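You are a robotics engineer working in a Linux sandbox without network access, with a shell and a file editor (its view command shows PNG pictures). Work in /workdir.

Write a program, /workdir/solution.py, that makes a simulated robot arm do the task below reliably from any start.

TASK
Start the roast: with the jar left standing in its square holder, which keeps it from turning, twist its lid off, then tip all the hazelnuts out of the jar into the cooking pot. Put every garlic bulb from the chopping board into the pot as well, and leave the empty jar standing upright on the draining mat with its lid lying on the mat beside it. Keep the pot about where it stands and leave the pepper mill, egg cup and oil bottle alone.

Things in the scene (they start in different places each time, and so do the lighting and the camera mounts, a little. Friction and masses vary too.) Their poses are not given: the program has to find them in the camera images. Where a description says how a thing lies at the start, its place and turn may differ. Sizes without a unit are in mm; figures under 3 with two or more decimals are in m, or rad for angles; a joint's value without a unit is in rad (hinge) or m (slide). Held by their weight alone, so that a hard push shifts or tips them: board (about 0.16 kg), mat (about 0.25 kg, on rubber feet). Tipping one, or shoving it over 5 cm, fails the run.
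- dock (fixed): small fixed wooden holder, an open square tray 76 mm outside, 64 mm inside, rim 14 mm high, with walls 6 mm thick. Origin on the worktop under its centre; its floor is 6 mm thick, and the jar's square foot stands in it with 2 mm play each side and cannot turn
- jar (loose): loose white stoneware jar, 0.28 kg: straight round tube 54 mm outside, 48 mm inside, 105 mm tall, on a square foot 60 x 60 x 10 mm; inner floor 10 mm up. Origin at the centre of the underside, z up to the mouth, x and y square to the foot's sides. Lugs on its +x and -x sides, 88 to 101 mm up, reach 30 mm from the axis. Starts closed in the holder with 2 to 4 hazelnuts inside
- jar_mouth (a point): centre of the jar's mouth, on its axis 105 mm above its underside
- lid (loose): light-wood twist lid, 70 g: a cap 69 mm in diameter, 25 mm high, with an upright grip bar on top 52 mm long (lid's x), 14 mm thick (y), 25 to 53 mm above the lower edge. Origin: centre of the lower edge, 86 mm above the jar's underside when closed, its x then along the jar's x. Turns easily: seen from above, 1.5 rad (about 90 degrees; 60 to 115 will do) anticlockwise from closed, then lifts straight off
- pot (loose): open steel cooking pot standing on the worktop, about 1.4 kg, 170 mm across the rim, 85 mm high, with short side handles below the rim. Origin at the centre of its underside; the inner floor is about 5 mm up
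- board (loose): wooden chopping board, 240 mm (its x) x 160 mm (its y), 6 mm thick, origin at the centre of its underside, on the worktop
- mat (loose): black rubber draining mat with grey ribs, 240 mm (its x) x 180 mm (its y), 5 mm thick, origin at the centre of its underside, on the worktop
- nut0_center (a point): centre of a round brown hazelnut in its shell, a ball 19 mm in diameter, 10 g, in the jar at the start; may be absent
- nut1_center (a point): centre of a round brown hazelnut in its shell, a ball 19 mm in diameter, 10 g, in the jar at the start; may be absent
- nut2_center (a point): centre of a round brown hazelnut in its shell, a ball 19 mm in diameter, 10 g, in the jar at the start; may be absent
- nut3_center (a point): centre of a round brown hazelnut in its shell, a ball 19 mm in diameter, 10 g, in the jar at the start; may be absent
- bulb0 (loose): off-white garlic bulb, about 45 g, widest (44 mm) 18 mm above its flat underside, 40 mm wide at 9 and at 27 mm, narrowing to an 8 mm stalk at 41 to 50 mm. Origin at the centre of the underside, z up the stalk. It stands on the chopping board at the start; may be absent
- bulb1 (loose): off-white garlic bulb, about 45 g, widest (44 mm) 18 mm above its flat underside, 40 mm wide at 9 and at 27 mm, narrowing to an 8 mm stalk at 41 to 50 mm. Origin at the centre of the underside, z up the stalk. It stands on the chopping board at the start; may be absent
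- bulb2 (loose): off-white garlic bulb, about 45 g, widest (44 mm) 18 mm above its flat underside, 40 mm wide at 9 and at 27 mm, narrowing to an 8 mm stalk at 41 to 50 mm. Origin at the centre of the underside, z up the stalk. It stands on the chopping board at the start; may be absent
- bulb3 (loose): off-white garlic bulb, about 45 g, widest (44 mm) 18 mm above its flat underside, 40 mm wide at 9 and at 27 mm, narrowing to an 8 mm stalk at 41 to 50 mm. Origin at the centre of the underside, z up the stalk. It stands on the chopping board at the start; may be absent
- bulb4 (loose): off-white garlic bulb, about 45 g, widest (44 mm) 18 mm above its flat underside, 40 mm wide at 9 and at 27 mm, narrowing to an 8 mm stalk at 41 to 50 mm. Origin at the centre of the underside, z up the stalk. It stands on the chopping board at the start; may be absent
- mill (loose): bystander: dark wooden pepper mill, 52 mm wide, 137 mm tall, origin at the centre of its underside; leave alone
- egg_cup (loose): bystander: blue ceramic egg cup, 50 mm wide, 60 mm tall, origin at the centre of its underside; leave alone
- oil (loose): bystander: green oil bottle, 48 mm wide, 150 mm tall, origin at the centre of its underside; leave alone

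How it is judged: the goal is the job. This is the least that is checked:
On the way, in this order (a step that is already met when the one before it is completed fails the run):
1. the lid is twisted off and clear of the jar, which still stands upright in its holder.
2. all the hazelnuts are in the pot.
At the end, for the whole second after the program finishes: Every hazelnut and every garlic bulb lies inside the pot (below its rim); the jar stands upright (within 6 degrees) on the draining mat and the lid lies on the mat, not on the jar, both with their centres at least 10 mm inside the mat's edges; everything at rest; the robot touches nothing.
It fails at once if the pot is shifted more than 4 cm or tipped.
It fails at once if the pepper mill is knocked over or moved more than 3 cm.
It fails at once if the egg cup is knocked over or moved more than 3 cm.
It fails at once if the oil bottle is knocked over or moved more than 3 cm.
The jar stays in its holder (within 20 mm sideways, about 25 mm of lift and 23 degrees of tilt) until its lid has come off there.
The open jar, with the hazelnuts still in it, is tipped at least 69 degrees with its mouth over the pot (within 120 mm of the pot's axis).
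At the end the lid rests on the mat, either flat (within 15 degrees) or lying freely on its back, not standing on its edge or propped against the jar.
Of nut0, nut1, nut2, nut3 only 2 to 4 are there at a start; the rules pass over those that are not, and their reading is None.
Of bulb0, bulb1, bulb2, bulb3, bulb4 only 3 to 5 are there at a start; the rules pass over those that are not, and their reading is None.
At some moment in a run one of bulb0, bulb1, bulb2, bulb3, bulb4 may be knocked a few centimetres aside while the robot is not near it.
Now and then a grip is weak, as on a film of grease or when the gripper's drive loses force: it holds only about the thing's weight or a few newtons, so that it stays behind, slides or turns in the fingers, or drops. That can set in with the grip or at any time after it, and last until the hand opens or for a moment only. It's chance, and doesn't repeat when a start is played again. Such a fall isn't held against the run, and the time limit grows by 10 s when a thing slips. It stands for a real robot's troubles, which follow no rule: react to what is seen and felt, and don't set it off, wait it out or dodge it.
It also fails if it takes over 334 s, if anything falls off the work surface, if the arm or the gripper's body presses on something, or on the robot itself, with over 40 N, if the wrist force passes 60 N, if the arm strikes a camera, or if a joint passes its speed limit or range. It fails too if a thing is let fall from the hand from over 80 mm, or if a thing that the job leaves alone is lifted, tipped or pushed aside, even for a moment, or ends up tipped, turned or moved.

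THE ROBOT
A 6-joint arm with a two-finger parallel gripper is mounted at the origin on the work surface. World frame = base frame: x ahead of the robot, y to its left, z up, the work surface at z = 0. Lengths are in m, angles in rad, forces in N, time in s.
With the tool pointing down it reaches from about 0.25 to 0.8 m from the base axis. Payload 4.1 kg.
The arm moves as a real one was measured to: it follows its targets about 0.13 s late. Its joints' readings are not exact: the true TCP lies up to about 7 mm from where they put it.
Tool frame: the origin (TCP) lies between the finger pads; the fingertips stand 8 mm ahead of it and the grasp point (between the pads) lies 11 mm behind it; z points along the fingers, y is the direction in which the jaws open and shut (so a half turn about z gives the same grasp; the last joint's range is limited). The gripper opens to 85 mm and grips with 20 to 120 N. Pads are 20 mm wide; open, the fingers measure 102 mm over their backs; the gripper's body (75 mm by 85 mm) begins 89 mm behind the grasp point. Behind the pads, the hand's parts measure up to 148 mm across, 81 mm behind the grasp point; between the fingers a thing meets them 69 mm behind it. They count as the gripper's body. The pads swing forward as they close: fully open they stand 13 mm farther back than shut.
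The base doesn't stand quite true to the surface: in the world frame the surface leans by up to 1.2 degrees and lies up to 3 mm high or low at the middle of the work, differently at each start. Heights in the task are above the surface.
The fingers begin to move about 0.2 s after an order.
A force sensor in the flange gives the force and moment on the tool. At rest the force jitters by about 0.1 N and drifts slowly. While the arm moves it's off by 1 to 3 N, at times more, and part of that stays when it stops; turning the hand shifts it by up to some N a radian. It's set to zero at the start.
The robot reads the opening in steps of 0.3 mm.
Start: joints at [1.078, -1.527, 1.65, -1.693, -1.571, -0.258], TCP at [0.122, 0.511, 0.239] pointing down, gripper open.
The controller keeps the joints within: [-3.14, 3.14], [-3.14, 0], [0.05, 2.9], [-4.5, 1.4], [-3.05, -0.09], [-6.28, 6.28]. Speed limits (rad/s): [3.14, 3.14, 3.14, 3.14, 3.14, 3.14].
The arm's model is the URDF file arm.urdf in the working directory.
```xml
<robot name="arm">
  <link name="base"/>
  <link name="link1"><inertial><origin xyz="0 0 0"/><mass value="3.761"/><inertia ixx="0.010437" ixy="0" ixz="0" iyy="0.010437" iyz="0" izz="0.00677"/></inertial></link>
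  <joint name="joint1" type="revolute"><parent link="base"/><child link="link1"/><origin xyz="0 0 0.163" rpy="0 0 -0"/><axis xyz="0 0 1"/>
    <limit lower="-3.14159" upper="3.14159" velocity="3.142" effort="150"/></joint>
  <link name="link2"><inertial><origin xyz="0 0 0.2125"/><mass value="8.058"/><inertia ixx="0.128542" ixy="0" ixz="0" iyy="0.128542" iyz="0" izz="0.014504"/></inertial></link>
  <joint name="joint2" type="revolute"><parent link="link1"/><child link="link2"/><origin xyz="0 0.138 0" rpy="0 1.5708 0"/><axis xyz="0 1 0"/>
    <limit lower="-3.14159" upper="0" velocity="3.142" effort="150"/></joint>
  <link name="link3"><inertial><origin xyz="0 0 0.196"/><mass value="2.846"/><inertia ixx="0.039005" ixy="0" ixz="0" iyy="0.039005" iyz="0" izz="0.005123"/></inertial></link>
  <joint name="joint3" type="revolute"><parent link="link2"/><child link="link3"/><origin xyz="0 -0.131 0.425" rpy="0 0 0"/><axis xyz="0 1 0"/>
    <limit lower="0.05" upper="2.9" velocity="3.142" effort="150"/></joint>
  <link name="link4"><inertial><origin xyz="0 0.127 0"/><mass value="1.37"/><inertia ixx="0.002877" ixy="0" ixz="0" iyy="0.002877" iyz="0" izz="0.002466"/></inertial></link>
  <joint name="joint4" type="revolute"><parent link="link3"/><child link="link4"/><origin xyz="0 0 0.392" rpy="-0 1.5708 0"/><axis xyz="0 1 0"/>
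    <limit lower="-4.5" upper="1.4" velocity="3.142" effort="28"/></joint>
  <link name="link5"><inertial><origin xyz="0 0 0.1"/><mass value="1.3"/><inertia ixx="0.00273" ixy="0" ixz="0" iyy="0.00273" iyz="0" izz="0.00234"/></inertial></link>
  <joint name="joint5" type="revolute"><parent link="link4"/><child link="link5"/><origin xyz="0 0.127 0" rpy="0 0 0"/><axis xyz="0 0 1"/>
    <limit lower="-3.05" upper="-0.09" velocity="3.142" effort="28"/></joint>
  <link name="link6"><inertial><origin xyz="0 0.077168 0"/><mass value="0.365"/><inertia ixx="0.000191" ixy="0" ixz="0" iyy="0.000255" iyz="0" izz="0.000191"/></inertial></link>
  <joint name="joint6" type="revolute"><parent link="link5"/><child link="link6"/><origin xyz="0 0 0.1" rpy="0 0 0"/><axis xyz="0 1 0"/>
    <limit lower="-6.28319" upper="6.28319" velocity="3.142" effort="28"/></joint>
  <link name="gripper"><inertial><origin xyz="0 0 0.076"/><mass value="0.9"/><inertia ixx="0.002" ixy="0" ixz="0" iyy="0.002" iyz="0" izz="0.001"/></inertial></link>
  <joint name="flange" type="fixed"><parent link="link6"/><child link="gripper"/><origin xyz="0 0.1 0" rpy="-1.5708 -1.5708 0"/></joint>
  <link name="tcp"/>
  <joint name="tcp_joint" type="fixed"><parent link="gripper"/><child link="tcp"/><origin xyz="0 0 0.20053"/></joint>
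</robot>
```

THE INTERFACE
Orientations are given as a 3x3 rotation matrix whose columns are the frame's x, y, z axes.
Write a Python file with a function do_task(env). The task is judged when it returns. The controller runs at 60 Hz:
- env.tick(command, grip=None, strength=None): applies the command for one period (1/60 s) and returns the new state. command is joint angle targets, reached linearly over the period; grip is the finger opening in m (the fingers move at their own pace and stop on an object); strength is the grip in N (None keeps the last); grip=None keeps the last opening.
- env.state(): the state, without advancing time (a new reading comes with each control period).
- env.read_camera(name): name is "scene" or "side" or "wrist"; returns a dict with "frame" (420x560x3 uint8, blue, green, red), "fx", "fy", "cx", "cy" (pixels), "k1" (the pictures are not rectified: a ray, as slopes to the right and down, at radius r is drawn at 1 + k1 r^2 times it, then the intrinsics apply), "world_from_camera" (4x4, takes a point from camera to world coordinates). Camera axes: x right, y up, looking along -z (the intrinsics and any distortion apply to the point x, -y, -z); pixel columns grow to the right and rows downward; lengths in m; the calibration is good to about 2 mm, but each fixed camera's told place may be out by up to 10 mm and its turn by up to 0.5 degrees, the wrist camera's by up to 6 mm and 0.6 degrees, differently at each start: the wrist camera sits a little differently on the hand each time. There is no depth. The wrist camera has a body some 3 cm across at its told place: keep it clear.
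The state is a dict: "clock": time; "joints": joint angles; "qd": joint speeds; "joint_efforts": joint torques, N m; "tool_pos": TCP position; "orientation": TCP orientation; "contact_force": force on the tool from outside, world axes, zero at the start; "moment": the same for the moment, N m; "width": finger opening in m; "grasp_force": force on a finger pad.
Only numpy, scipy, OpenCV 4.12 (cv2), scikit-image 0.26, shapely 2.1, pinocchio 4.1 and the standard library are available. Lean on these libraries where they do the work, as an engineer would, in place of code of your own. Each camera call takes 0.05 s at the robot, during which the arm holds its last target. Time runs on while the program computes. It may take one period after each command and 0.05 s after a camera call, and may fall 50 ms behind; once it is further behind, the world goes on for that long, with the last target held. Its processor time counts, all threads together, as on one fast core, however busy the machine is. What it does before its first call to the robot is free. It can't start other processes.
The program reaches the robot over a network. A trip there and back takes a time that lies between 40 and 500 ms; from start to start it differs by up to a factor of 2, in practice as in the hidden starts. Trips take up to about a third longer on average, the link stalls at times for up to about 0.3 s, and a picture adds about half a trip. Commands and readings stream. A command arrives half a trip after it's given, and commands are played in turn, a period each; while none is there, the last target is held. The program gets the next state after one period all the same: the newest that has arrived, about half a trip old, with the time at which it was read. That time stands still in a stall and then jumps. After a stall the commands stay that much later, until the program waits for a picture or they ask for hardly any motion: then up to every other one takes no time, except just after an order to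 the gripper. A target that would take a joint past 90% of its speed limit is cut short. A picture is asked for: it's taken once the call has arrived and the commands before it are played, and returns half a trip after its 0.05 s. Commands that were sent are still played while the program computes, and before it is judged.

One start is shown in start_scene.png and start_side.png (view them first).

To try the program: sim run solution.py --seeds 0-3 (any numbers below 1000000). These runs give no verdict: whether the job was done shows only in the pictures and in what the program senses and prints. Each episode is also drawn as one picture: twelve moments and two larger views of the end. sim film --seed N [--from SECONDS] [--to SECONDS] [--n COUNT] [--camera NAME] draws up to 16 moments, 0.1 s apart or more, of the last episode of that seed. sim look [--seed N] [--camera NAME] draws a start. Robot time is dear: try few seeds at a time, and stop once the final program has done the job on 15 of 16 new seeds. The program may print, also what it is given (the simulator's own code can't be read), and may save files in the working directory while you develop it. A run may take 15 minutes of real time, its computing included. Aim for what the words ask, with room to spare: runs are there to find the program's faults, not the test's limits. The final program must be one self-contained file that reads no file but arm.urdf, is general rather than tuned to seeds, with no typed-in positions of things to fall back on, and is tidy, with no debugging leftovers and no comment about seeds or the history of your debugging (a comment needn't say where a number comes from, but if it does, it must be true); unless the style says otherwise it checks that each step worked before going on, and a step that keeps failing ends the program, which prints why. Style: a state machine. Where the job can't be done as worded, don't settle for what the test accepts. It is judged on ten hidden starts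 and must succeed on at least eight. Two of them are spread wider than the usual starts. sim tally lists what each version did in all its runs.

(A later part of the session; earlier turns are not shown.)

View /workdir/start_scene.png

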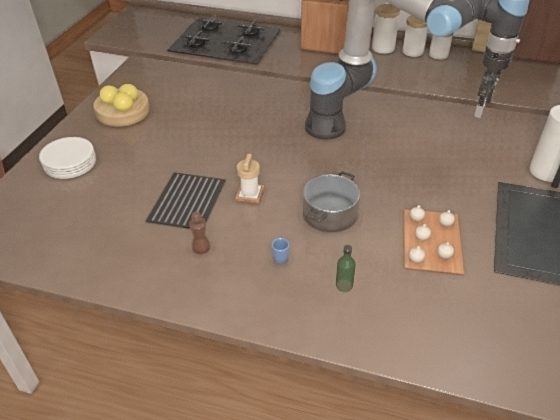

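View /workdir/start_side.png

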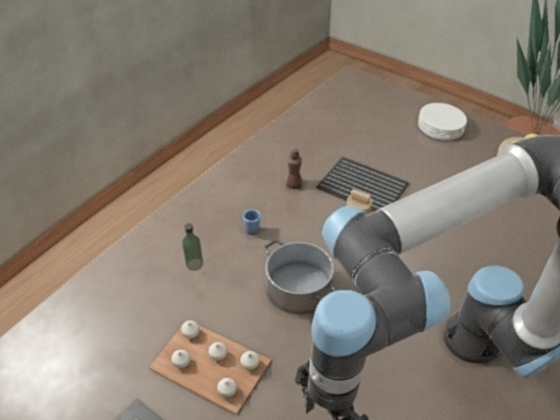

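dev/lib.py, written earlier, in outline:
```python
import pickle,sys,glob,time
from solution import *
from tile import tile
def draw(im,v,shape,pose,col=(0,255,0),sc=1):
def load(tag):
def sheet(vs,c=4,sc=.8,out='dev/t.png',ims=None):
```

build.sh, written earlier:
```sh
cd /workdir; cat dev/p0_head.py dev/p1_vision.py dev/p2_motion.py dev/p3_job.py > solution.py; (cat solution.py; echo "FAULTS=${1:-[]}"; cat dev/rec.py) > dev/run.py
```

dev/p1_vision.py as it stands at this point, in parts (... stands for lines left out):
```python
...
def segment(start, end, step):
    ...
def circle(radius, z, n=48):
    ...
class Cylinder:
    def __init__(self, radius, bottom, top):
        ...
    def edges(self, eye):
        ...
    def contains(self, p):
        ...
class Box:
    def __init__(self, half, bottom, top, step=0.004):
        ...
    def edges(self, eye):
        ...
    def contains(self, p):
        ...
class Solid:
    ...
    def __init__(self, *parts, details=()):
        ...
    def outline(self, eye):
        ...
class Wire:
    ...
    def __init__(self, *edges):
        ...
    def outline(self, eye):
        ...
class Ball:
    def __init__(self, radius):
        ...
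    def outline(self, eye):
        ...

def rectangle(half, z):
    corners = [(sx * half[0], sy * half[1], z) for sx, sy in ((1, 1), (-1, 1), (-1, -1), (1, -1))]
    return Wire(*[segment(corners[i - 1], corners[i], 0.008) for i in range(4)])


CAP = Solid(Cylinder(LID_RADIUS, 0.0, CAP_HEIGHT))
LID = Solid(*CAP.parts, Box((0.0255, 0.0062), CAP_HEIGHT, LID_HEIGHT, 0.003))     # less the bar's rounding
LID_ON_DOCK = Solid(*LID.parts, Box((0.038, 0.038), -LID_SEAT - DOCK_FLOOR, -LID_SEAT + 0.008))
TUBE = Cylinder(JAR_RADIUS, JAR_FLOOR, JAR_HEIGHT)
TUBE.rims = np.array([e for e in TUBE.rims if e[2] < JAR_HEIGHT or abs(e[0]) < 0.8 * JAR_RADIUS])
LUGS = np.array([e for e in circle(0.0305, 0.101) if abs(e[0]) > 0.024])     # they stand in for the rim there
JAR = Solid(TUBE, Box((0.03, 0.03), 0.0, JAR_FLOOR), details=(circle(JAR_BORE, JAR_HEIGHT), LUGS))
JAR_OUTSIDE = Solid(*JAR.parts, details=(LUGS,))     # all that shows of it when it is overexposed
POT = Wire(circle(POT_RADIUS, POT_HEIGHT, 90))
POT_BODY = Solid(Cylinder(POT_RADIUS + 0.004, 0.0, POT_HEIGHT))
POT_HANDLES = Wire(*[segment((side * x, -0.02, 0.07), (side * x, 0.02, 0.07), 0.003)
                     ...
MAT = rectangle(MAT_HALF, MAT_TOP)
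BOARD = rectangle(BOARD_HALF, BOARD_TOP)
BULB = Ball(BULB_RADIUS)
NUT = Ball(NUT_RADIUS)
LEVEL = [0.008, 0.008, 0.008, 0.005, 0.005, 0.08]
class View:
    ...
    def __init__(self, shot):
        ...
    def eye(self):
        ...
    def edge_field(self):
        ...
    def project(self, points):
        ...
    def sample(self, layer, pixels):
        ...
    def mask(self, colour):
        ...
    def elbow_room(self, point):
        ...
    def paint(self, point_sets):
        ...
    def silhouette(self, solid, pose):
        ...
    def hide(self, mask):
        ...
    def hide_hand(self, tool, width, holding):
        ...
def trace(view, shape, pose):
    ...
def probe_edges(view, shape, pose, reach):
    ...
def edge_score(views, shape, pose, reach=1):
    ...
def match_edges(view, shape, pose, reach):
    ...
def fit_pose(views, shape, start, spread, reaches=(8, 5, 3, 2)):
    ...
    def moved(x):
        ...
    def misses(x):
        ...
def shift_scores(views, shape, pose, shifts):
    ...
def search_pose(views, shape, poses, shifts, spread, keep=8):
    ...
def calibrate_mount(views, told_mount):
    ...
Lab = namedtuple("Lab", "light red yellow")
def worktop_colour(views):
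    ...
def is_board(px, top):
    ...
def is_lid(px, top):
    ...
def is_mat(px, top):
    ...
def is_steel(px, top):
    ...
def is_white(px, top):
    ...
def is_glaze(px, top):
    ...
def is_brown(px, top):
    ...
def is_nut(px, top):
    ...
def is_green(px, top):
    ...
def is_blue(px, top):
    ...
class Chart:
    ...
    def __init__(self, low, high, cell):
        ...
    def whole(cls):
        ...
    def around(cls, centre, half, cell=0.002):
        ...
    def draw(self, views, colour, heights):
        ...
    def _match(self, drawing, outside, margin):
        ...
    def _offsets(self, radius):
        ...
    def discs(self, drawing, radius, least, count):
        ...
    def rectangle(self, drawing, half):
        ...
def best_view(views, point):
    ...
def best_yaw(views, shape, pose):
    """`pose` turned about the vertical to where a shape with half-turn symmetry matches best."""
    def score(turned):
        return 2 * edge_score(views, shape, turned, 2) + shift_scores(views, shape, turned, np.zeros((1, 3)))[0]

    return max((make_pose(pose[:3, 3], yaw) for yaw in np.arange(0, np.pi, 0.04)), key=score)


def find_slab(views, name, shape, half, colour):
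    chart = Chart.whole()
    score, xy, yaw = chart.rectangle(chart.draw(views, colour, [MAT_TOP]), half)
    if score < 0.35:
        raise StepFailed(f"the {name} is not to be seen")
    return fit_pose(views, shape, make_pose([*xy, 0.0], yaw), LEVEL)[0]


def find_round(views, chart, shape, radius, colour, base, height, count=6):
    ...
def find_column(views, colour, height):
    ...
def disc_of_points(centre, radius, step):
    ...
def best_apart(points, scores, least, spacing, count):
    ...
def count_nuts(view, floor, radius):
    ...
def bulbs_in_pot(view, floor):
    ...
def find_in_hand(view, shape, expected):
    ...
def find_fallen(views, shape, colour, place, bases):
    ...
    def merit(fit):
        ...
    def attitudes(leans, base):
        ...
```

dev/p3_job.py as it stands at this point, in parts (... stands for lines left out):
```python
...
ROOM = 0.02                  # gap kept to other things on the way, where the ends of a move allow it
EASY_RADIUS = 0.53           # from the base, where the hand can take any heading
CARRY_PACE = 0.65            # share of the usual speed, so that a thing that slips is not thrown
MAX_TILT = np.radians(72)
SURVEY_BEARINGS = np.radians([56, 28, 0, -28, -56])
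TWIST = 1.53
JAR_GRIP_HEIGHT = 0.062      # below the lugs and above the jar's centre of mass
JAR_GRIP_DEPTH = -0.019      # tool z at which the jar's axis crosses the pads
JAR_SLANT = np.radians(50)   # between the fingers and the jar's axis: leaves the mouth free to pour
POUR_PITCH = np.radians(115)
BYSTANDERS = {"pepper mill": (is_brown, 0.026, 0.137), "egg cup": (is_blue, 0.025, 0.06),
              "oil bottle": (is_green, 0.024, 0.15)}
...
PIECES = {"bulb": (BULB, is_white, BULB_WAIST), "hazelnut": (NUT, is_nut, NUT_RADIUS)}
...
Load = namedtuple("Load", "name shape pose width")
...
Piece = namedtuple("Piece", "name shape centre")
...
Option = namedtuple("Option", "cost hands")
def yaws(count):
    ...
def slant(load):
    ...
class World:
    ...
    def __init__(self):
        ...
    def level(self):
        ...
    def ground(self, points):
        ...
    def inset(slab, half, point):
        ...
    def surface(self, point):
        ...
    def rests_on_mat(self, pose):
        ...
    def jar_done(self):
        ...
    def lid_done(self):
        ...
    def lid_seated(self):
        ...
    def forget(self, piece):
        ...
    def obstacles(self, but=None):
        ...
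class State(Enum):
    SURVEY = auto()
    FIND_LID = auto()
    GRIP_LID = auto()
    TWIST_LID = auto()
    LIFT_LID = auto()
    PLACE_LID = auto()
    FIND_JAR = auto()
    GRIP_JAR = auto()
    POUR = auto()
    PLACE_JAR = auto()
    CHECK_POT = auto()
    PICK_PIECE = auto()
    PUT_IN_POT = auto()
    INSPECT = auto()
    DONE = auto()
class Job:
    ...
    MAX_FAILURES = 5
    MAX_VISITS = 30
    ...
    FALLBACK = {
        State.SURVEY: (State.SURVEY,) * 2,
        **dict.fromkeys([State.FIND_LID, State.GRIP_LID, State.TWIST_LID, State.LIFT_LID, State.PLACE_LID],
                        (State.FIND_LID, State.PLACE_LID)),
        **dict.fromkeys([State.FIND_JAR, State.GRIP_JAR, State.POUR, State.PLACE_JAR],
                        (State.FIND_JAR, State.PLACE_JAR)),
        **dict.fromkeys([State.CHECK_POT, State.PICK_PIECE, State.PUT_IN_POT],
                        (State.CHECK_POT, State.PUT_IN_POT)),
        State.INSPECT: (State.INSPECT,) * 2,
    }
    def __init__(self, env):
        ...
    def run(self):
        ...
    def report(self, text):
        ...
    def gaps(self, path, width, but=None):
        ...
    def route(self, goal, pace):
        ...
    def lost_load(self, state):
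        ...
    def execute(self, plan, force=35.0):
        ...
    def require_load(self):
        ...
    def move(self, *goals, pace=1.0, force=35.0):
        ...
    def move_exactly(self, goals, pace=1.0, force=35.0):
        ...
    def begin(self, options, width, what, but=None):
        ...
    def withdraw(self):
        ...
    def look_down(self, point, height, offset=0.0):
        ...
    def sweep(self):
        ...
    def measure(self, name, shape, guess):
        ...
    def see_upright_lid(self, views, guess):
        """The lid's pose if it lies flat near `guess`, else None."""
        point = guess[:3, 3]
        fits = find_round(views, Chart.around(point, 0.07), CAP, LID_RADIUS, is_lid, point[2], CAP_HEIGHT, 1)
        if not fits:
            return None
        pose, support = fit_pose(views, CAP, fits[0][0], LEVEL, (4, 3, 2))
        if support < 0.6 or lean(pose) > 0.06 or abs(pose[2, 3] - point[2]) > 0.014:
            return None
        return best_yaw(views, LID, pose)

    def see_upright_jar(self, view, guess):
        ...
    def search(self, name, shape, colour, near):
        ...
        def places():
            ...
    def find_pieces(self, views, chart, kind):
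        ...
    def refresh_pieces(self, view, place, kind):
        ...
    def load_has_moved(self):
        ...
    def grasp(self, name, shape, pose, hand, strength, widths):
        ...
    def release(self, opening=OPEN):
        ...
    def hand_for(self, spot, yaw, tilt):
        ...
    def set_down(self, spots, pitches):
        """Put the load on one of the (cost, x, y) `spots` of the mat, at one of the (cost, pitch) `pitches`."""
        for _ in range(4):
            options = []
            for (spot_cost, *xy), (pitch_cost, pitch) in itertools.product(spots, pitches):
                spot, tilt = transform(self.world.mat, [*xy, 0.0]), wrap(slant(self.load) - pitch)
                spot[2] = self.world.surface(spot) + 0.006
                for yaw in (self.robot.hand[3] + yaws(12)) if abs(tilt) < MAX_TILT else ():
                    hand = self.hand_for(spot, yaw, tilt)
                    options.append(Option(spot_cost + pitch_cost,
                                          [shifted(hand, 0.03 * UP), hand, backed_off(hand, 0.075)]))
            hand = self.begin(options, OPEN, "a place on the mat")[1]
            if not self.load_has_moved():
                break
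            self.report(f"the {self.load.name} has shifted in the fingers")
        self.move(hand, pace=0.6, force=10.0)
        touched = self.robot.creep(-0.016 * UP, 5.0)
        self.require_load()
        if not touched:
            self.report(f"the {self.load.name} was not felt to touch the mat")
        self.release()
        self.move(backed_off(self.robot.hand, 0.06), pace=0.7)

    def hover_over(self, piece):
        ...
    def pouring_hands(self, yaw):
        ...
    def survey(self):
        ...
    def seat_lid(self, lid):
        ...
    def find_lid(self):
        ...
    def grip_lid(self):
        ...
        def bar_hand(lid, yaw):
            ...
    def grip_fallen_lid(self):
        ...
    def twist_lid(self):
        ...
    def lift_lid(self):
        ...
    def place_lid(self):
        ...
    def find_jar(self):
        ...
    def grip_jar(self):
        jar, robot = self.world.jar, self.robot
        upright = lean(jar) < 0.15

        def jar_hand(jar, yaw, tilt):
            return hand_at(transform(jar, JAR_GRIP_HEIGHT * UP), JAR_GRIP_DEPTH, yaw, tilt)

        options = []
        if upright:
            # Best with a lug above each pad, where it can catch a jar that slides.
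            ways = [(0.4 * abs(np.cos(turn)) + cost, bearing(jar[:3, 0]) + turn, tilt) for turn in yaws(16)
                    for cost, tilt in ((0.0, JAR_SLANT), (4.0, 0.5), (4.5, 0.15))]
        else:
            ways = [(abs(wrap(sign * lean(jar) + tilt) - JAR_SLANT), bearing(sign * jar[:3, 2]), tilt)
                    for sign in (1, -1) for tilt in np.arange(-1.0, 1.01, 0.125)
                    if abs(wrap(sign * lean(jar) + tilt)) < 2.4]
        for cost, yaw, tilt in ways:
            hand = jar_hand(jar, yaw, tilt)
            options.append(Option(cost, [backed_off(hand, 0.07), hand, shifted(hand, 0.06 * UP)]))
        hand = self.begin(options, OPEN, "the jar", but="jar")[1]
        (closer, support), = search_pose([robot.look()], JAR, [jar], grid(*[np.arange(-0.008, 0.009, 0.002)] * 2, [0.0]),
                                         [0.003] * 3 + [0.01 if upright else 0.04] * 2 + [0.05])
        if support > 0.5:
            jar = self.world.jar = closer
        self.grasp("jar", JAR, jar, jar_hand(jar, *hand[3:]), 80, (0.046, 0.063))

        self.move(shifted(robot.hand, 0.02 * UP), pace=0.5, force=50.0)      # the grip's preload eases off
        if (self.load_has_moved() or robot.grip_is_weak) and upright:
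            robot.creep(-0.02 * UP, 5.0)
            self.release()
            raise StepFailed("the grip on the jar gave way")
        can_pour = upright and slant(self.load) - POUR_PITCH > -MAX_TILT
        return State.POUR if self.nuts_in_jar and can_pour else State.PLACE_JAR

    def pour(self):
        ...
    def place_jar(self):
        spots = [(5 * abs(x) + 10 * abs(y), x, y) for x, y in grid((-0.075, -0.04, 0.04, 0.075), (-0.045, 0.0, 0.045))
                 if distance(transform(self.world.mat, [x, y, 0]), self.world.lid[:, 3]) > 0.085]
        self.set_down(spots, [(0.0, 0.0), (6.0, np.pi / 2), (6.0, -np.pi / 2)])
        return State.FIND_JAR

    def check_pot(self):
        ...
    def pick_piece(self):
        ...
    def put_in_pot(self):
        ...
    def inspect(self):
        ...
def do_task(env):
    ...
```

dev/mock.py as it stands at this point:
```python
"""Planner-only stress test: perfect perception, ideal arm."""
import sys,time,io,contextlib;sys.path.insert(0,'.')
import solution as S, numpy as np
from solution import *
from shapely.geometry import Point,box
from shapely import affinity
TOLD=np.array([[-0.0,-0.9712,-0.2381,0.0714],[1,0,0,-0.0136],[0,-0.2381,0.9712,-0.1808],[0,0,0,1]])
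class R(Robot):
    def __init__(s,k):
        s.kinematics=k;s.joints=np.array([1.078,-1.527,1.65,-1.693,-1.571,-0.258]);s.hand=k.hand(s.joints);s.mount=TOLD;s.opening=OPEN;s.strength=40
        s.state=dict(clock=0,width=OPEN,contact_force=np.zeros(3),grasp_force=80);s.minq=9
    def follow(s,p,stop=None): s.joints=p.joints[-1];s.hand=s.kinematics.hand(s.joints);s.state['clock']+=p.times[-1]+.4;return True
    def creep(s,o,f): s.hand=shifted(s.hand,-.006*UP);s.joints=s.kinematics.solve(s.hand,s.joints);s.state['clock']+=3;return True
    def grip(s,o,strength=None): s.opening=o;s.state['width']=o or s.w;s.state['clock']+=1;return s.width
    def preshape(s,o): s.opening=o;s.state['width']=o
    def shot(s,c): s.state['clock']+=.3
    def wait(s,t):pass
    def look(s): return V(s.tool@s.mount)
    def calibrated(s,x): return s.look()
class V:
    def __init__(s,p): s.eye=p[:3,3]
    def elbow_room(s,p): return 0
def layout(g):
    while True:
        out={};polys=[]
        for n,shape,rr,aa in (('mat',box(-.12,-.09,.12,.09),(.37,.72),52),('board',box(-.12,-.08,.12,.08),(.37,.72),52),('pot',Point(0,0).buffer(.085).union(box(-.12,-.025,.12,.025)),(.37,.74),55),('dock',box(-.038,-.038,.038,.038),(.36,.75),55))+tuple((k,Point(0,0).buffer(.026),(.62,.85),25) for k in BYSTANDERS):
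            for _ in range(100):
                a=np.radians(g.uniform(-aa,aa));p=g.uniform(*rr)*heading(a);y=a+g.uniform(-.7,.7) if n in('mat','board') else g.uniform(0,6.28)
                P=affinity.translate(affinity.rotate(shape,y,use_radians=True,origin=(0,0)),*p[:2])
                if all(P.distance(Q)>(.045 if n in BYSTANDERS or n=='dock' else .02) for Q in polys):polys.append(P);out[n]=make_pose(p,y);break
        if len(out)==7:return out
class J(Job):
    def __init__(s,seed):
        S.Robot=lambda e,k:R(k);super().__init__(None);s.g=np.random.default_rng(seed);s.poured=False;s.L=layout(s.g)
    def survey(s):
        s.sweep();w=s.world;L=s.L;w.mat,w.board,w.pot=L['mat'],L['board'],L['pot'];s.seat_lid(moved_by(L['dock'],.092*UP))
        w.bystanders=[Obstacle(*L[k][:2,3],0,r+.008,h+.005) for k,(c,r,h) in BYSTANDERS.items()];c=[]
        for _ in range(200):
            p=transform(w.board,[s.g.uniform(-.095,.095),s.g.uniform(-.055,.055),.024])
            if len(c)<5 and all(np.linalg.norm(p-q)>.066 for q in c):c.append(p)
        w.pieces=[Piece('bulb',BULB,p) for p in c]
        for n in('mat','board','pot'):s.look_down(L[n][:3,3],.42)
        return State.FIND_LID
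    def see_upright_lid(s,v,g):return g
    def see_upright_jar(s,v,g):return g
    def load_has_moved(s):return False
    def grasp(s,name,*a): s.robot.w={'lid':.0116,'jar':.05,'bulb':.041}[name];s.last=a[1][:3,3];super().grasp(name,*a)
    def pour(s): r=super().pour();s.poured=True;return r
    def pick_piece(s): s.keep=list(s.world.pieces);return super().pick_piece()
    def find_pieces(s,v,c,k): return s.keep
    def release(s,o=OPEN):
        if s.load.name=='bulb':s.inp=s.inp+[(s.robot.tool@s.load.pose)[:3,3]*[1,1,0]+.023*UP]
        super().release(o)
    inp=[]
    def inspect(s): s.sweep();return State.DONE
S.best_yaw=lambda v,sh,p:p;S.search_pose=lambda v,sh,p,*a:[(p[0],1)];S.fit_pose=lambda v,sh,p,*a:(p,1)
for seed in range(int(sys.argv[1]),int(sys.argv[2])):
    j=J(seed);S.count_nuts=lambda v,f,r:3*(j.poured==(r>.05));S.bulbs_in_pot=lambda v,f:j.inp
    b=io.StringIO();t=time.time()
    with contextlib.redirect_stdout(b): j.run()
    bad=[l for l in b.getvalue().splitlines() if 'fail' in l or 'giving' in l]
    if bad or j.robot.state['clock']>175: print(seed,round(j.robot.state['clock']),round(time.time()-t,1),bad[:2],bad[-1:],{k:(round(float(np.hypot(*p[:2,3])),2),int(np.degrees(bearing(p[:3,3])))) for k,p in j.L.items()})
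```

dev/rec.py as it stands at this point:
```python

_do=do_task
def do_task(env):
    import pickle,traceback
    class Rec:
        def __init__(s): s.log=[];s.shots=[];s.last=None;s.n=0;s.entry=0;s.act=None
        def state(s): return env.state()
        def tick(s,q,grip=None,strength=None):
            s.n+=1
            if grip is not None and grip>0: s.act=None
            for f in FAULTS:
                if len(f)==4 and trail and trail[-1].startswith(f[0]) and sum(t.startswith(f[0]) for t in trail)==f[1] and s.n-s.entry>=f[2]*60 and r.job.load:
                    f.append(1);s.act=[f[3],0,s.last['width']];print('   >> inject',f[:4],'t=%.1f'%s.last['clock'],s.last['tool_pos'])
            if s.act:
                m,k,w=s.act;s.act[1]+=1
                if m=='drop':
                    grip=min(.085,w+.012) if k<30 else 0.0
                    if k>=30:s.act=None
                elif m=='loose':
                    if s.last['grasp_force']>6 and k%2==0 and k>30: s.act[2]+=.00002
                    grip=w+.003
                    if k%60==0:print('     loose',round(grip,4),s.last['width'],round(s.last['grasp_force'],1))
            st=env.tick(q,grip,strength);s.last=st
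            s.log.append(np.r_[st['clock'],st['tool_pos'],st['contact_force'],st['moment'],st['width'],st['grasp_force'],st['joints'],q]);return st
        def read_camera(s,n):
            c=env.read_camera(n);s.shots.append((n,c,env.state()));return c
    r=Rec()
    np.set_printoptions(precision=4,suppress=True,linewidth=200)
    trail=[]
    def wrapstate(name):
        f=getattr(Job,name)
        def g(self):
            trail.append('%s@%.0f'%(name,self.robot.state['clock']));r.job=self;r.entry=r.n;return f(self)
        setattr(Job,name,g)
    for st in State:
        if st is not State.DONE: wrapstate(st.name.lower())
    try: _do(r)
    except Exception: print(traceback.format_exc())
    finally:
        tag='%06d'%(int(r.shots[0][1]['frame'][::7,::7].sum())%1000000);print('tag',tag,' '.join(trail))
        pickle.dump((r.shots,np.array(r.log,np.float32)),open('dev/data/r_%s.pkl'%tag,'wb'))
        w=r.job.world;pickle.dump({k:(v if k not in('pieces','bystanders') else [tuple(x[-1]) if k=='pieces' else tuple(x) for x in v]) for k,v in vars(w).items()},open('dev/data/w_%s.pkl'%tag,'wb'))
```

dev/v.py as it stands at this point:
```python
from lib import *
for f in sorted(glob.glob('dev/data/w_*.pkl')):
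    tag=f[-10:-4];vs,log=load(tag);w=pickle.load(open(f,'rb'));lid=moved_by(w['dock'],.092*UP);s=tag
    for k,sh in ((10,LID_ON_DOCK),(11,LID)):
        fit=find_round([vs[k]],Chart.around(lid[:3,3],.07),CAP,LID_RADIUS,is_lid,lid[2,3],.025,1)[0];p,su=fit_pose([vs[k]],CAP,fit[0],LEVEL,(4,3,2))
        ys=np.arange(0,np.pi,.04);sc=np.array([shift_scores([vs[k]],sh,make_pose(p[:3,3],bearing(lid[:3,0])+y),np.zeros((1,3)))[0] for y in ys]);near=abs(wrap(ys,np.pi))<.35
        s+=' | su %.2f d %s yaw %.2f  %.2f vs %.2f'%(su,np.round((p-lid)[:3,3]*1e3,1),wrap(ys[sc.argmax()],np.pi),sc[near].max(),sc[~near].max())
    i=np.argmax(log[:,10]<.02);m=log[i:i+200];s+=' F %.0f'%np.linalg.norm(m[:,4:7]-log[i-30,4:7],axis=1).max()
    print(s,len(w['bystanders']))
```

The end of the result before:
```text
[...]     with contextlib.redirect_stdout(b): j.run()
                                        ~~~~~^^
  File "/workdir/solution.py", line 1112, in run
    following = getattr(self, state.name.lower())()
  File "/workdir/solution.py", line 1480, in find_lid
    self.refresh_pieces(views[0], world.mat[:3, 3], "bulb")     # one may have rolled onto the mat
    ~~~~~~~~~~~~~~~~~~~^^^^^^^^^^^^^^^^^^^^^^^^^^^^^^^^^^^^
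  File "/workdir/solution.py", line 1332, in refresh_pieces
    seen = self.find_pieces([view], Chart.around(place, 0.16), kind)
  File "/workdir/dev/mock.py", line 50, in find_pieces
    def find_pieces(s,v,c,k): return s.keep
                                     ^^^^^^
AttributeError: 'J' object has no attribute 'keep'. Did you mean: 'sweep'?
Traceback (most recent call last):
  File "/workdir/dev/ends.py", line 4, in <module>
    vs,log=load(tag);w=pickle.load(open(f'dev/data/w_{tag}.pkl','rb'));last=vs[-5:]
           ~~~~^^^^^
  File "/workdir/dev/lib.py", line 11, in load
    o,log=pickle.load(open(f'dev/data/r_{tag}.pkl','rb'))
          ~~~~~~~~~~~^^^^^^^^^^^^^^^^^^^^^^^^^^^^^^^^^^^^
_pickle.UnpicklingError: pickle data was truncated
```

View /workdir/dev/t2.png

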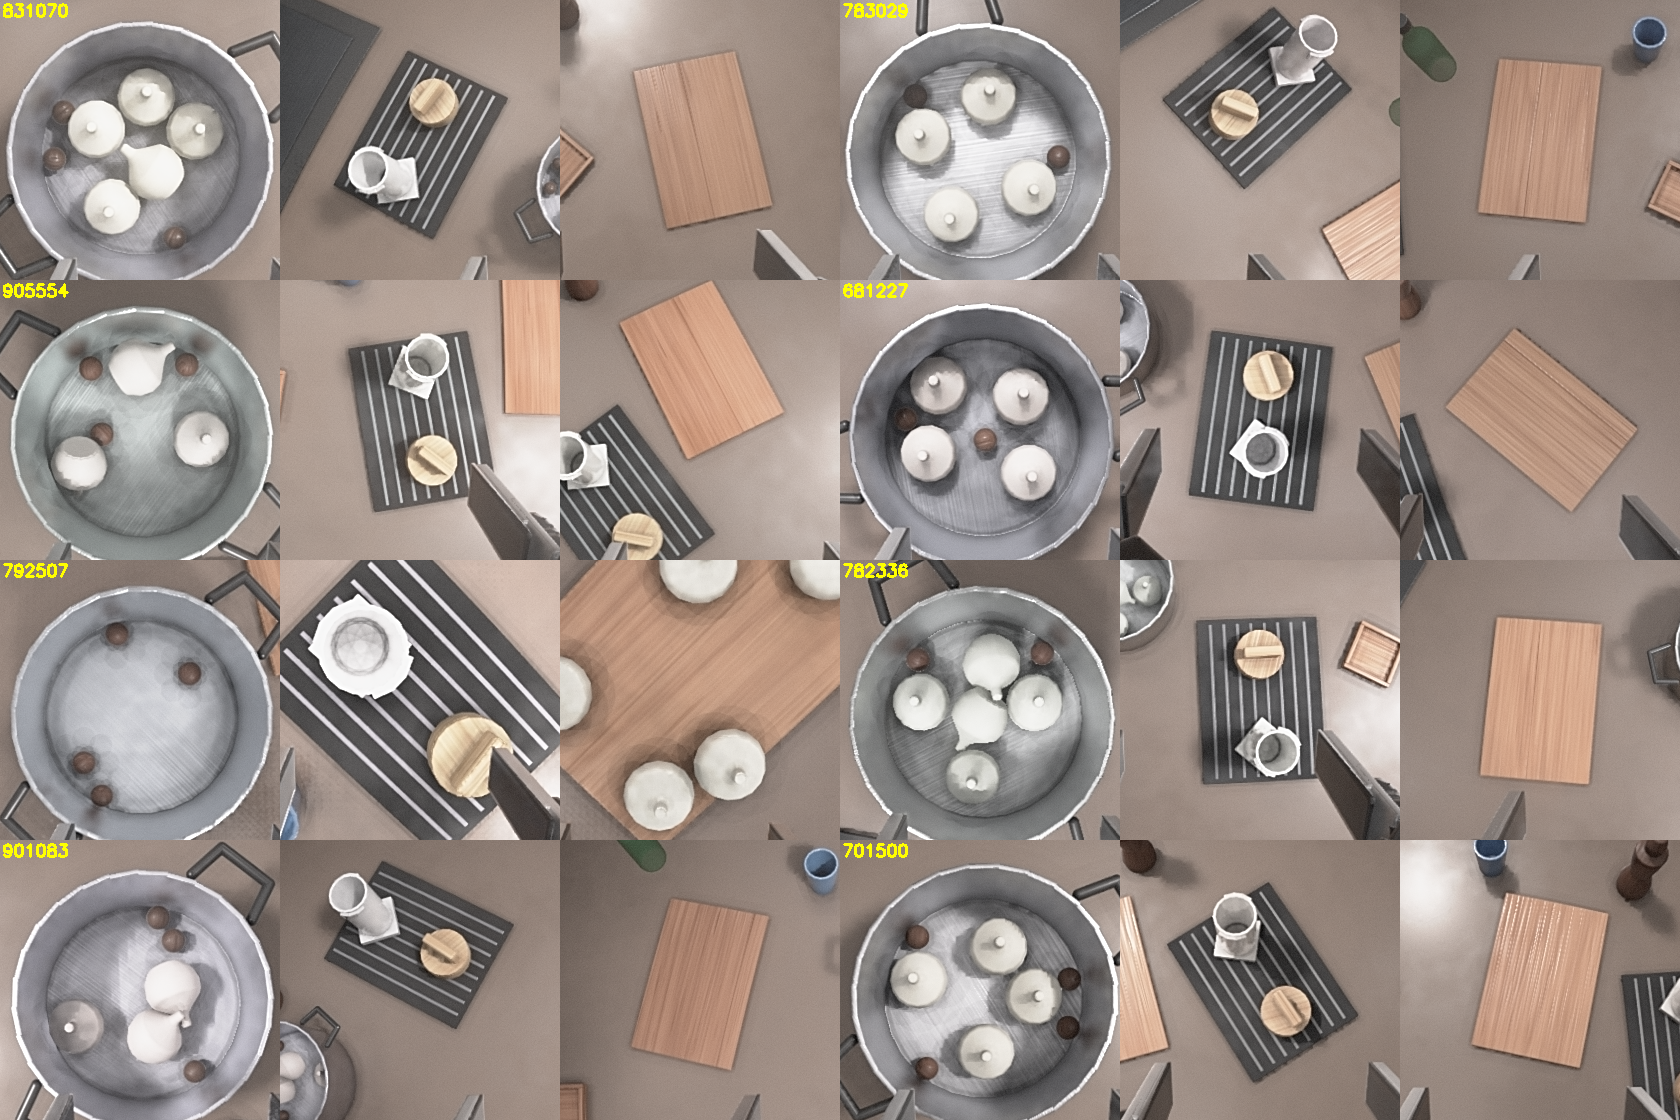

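```bash
cd /workdir; rm dev/data/r_760958.pkl; python dev/lib.py 966107 30 70; sim film --seed 22 --from 50 --to 150 --n 12 --camera side
```

View /workdir/dev/t.png

```text
[(12, 36.3), (13, 38.4), (14, 40.2), (15, 43.9), (16, 46.8), (17, 48.6), (18, 54.5), (19, 56.3), (20, 59.2), (21, 61.2), (22, 64.1), (23, 65.8)]
picture: /workdir/pics/part_0_22.png
```

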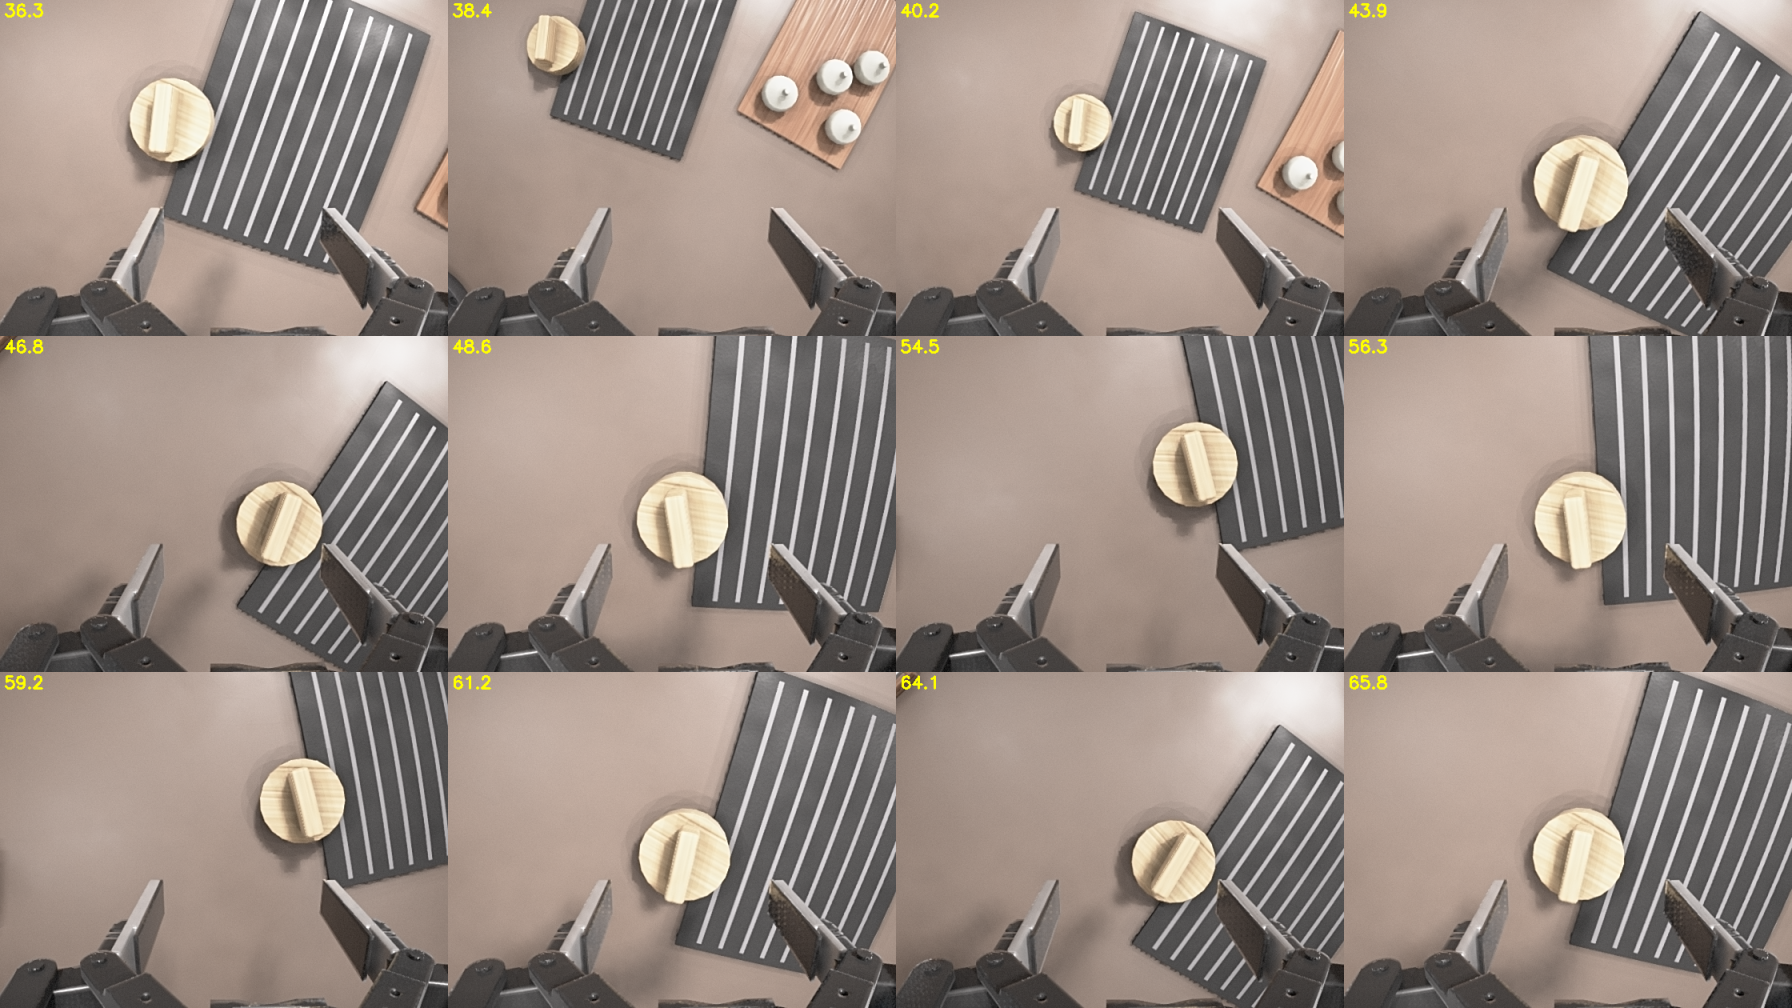

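```bash
cd /workdir; python - <<'E'
s=open('dev/p1_vision.py').read()
s=s.replace("LID = Solid(*CAP.parts, Box((0.0255, 0.0062), CAP_HEIGHT, LID_HEIGHT, 0.003))     # less the bar's rounding","BAR = Solid(Box((0.0255, 0.0062), CAP_HEIGHT, LID_HEIGHT, 0.003))     # less its rounded edges\nLID = Solid(*CAP.parts, *BAR.parts)")
s=s.replace("def find_slab(",'''def bar_yaw(views, cap):
    """Yaw of the lid's bar, which stands a little off the cap's middle if the lid leans."""
    shifts = grid(*[np.arange(-0.006, 0.0061, 0.001)] * 2, [0.0])
    return max(np.arange(0, np.pi, 0.04),
               key=lambda yaw: shift_scores(views, BAR, make_pose(cap[:3, 3], yaw), shifts).max())


def find_slab(''')
open('dev/p1_vision.py','w').write(s)
s=open('dev/p3_job.py').read()
s=s.replace("        return best_yaw(views, LID, pose)","        return make_pose(pose[:3, 3], bar_yaw(views, pose))")
s=s.replace("""                    hand = self.hand_for(spot, yaw, tilt)
                    options.append(Option(spot_cost + pitch_cost,
""","""                    hand = self.hand_for(spot, yaw, tilt)
                    # A thing on its side is next gripped from its top end, so that should not point away.
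                    outwards = np.sin(pitch) * np.cos(yaw - bearing(spot))
                    options.append(Option(spot_cost + pitch_cost + 3 * abs(outwards + 0.3),
""")
s=s.replace("""            ways = [(abs(wrap(sign * lean(jar) + tilt) - JAR_SLANT), bearing(sign * jar[:3, 2]), tilt)
                    for sign in (1, -1) for tilt in np.arange(-1.0, 1.01, 0.125)
                    if abs(wrap(sign * lean(jar) + tilt)) < 2.4]
""","""            ways = []
            for sign, tilt in itertools.product((1, -1), np.arange(-1.0, 1.01, 0.1)):
                angle = wrap(sign * lean(jar) + tilt)        # the slant that this grip would have
                if abs(angle) < 2.4:
                    regrip = abs(angle) > MAX_TILT - 0.1     # the jar could only be laid down, not stood up
                    ways.append((abs(angle - JAR_SLANT) + 8 * regrip, bearing(sign * jar[:3, 2]), tilt))
""")
s=s.replace("(6.0, np.pi / 2), (6.0, -np.pi / 2)","(10.0, np.pi / 2), (10.0, -np.pi / 2)")
open('dev/p3_job.py','w').write(s)
s=open('dev/mock.py').read()
s=s.replace("    inp=[]","    inp=[]\n    keep=[]")
s=s.replace("    def see_upright_jar(s,v,g):return g\n","""    def see_upright_jar(s,v,g):return g if lean(s.world.jar)<.15 else None
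    def search(s,*a): return s.world.jar
""")
s=s.replace("s.poured=True;return r","""s.poured=True
    def place_jar(s):
        if len(sys.argv)>3 and not hasattr(s,'dropped'):
            s.dropped=1;s.load=None;w=s.world;y=s.g.uniform(0,6.28)
            c=w.pot[:3,3]+s.g.uniform(0,.015)*heading(s.g.uniform(0,6.28)) if sys.argv[3]=='pot' else transform(w.mat,[-.05*np.sign((w.lid[:3,3]-w.mat[:3,3])@w.mat[:3,0]),0,0])
            w.jar=make_pose(c+.034*UP-.05*heading(y),y,np.pi/2);raise StepFailed('drop')
        return super().place_jar()""").replace("def pour(s): r=super().pour();s.poured=True","def pour(s): r=super().pour();s.poured=True;return r")
s=s.replace("if 'fail' in l or 'giving' in l]","if ('fail' in l or 'giving' in l) and 'drop' not in l]").replace(">175",">215")
open('dev/mock.py','w').write(s)
s=open('dev/rec.py').read()
s=s.replace("(r.shots,np.array","(r.shots[:75],np.array")
open('dev/rec.py','w').write(s)
E
sh dev/build.sh; cat > dev/v.py <<'E'
from lib import *
for f in sorted(glob.glob('dev/data/w_*.pkl')):
    tag=f[-10:-4];vs,log=load(tag);w=pickle.load(open(f,'rb'));lid=moved_by(w['dock'],.092*UP);s=tag
    for k in (10,11)+((12,15,16,17,18,19,20,21) if tag=='966107' else ()):
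        if k>11: lid=w['lid']
        fit=find_round([vs[k]],Chart.around(lid[:3,3],.07),CAP,LID_RADIUS,is_lid,lid[2,3],.025,1)[0];p,su=fit_pose([vs[k]],CAP,fit[0],LEVEL,(4,3,2))
        t=time.time();s+=' %.2f'%wrap(bar_yaw([vs[k]],p)-bearing(lid[:3,0]),np.pi)
    print(s,round(time.time()-t,2))
E
python dev/v.py; export OMP_NUM_THREADS=1; python dev/mock.py 0 40 mat > dev/m0.txt 2>&1 & python dev/mock.py 0 40 pot > dev/m1.txt 2>&1 & python dev/mock.py 0 60 > dev/m2.txt 2>&1; wait; tail -n 20 dev/m[012].txt | cut -c1-330
```

```text
681227 0.04 0.04 0.13
694460 0.00 0.04 0.13
701500 0.04 0.00 0.13
705182 0.00 0.00 0.13
728034 0.04 0.08 0.14
760712 -0.04 0.00 0.13
765386 0.00 0.04 0.13
778866 -0.04 0.00 0.12
782336 0.00 0.00 0.11
783029 0.00 -0.04 0.12
785750 -0.04 0.00 0.14
792507 0.00 0.08 0.14
826580 -0.04 0.00 0.14
831070 -0.04 -0.04 0.14
861769 -0.08 -0.08 0.14
901083 -0.04 0.04 0.13
904350 -0.04 -0.04 0.13
905554 -0.04 0.00 0.16
966107 0.04 0.00 -0.08 -0.04 -0.04 -0.08 -0.20 -0.24 -0.20 -0.24 0.13
==> dev/m0.txt <==

==> dev/m1.txt <==

==> dev/m2.txt <==
```

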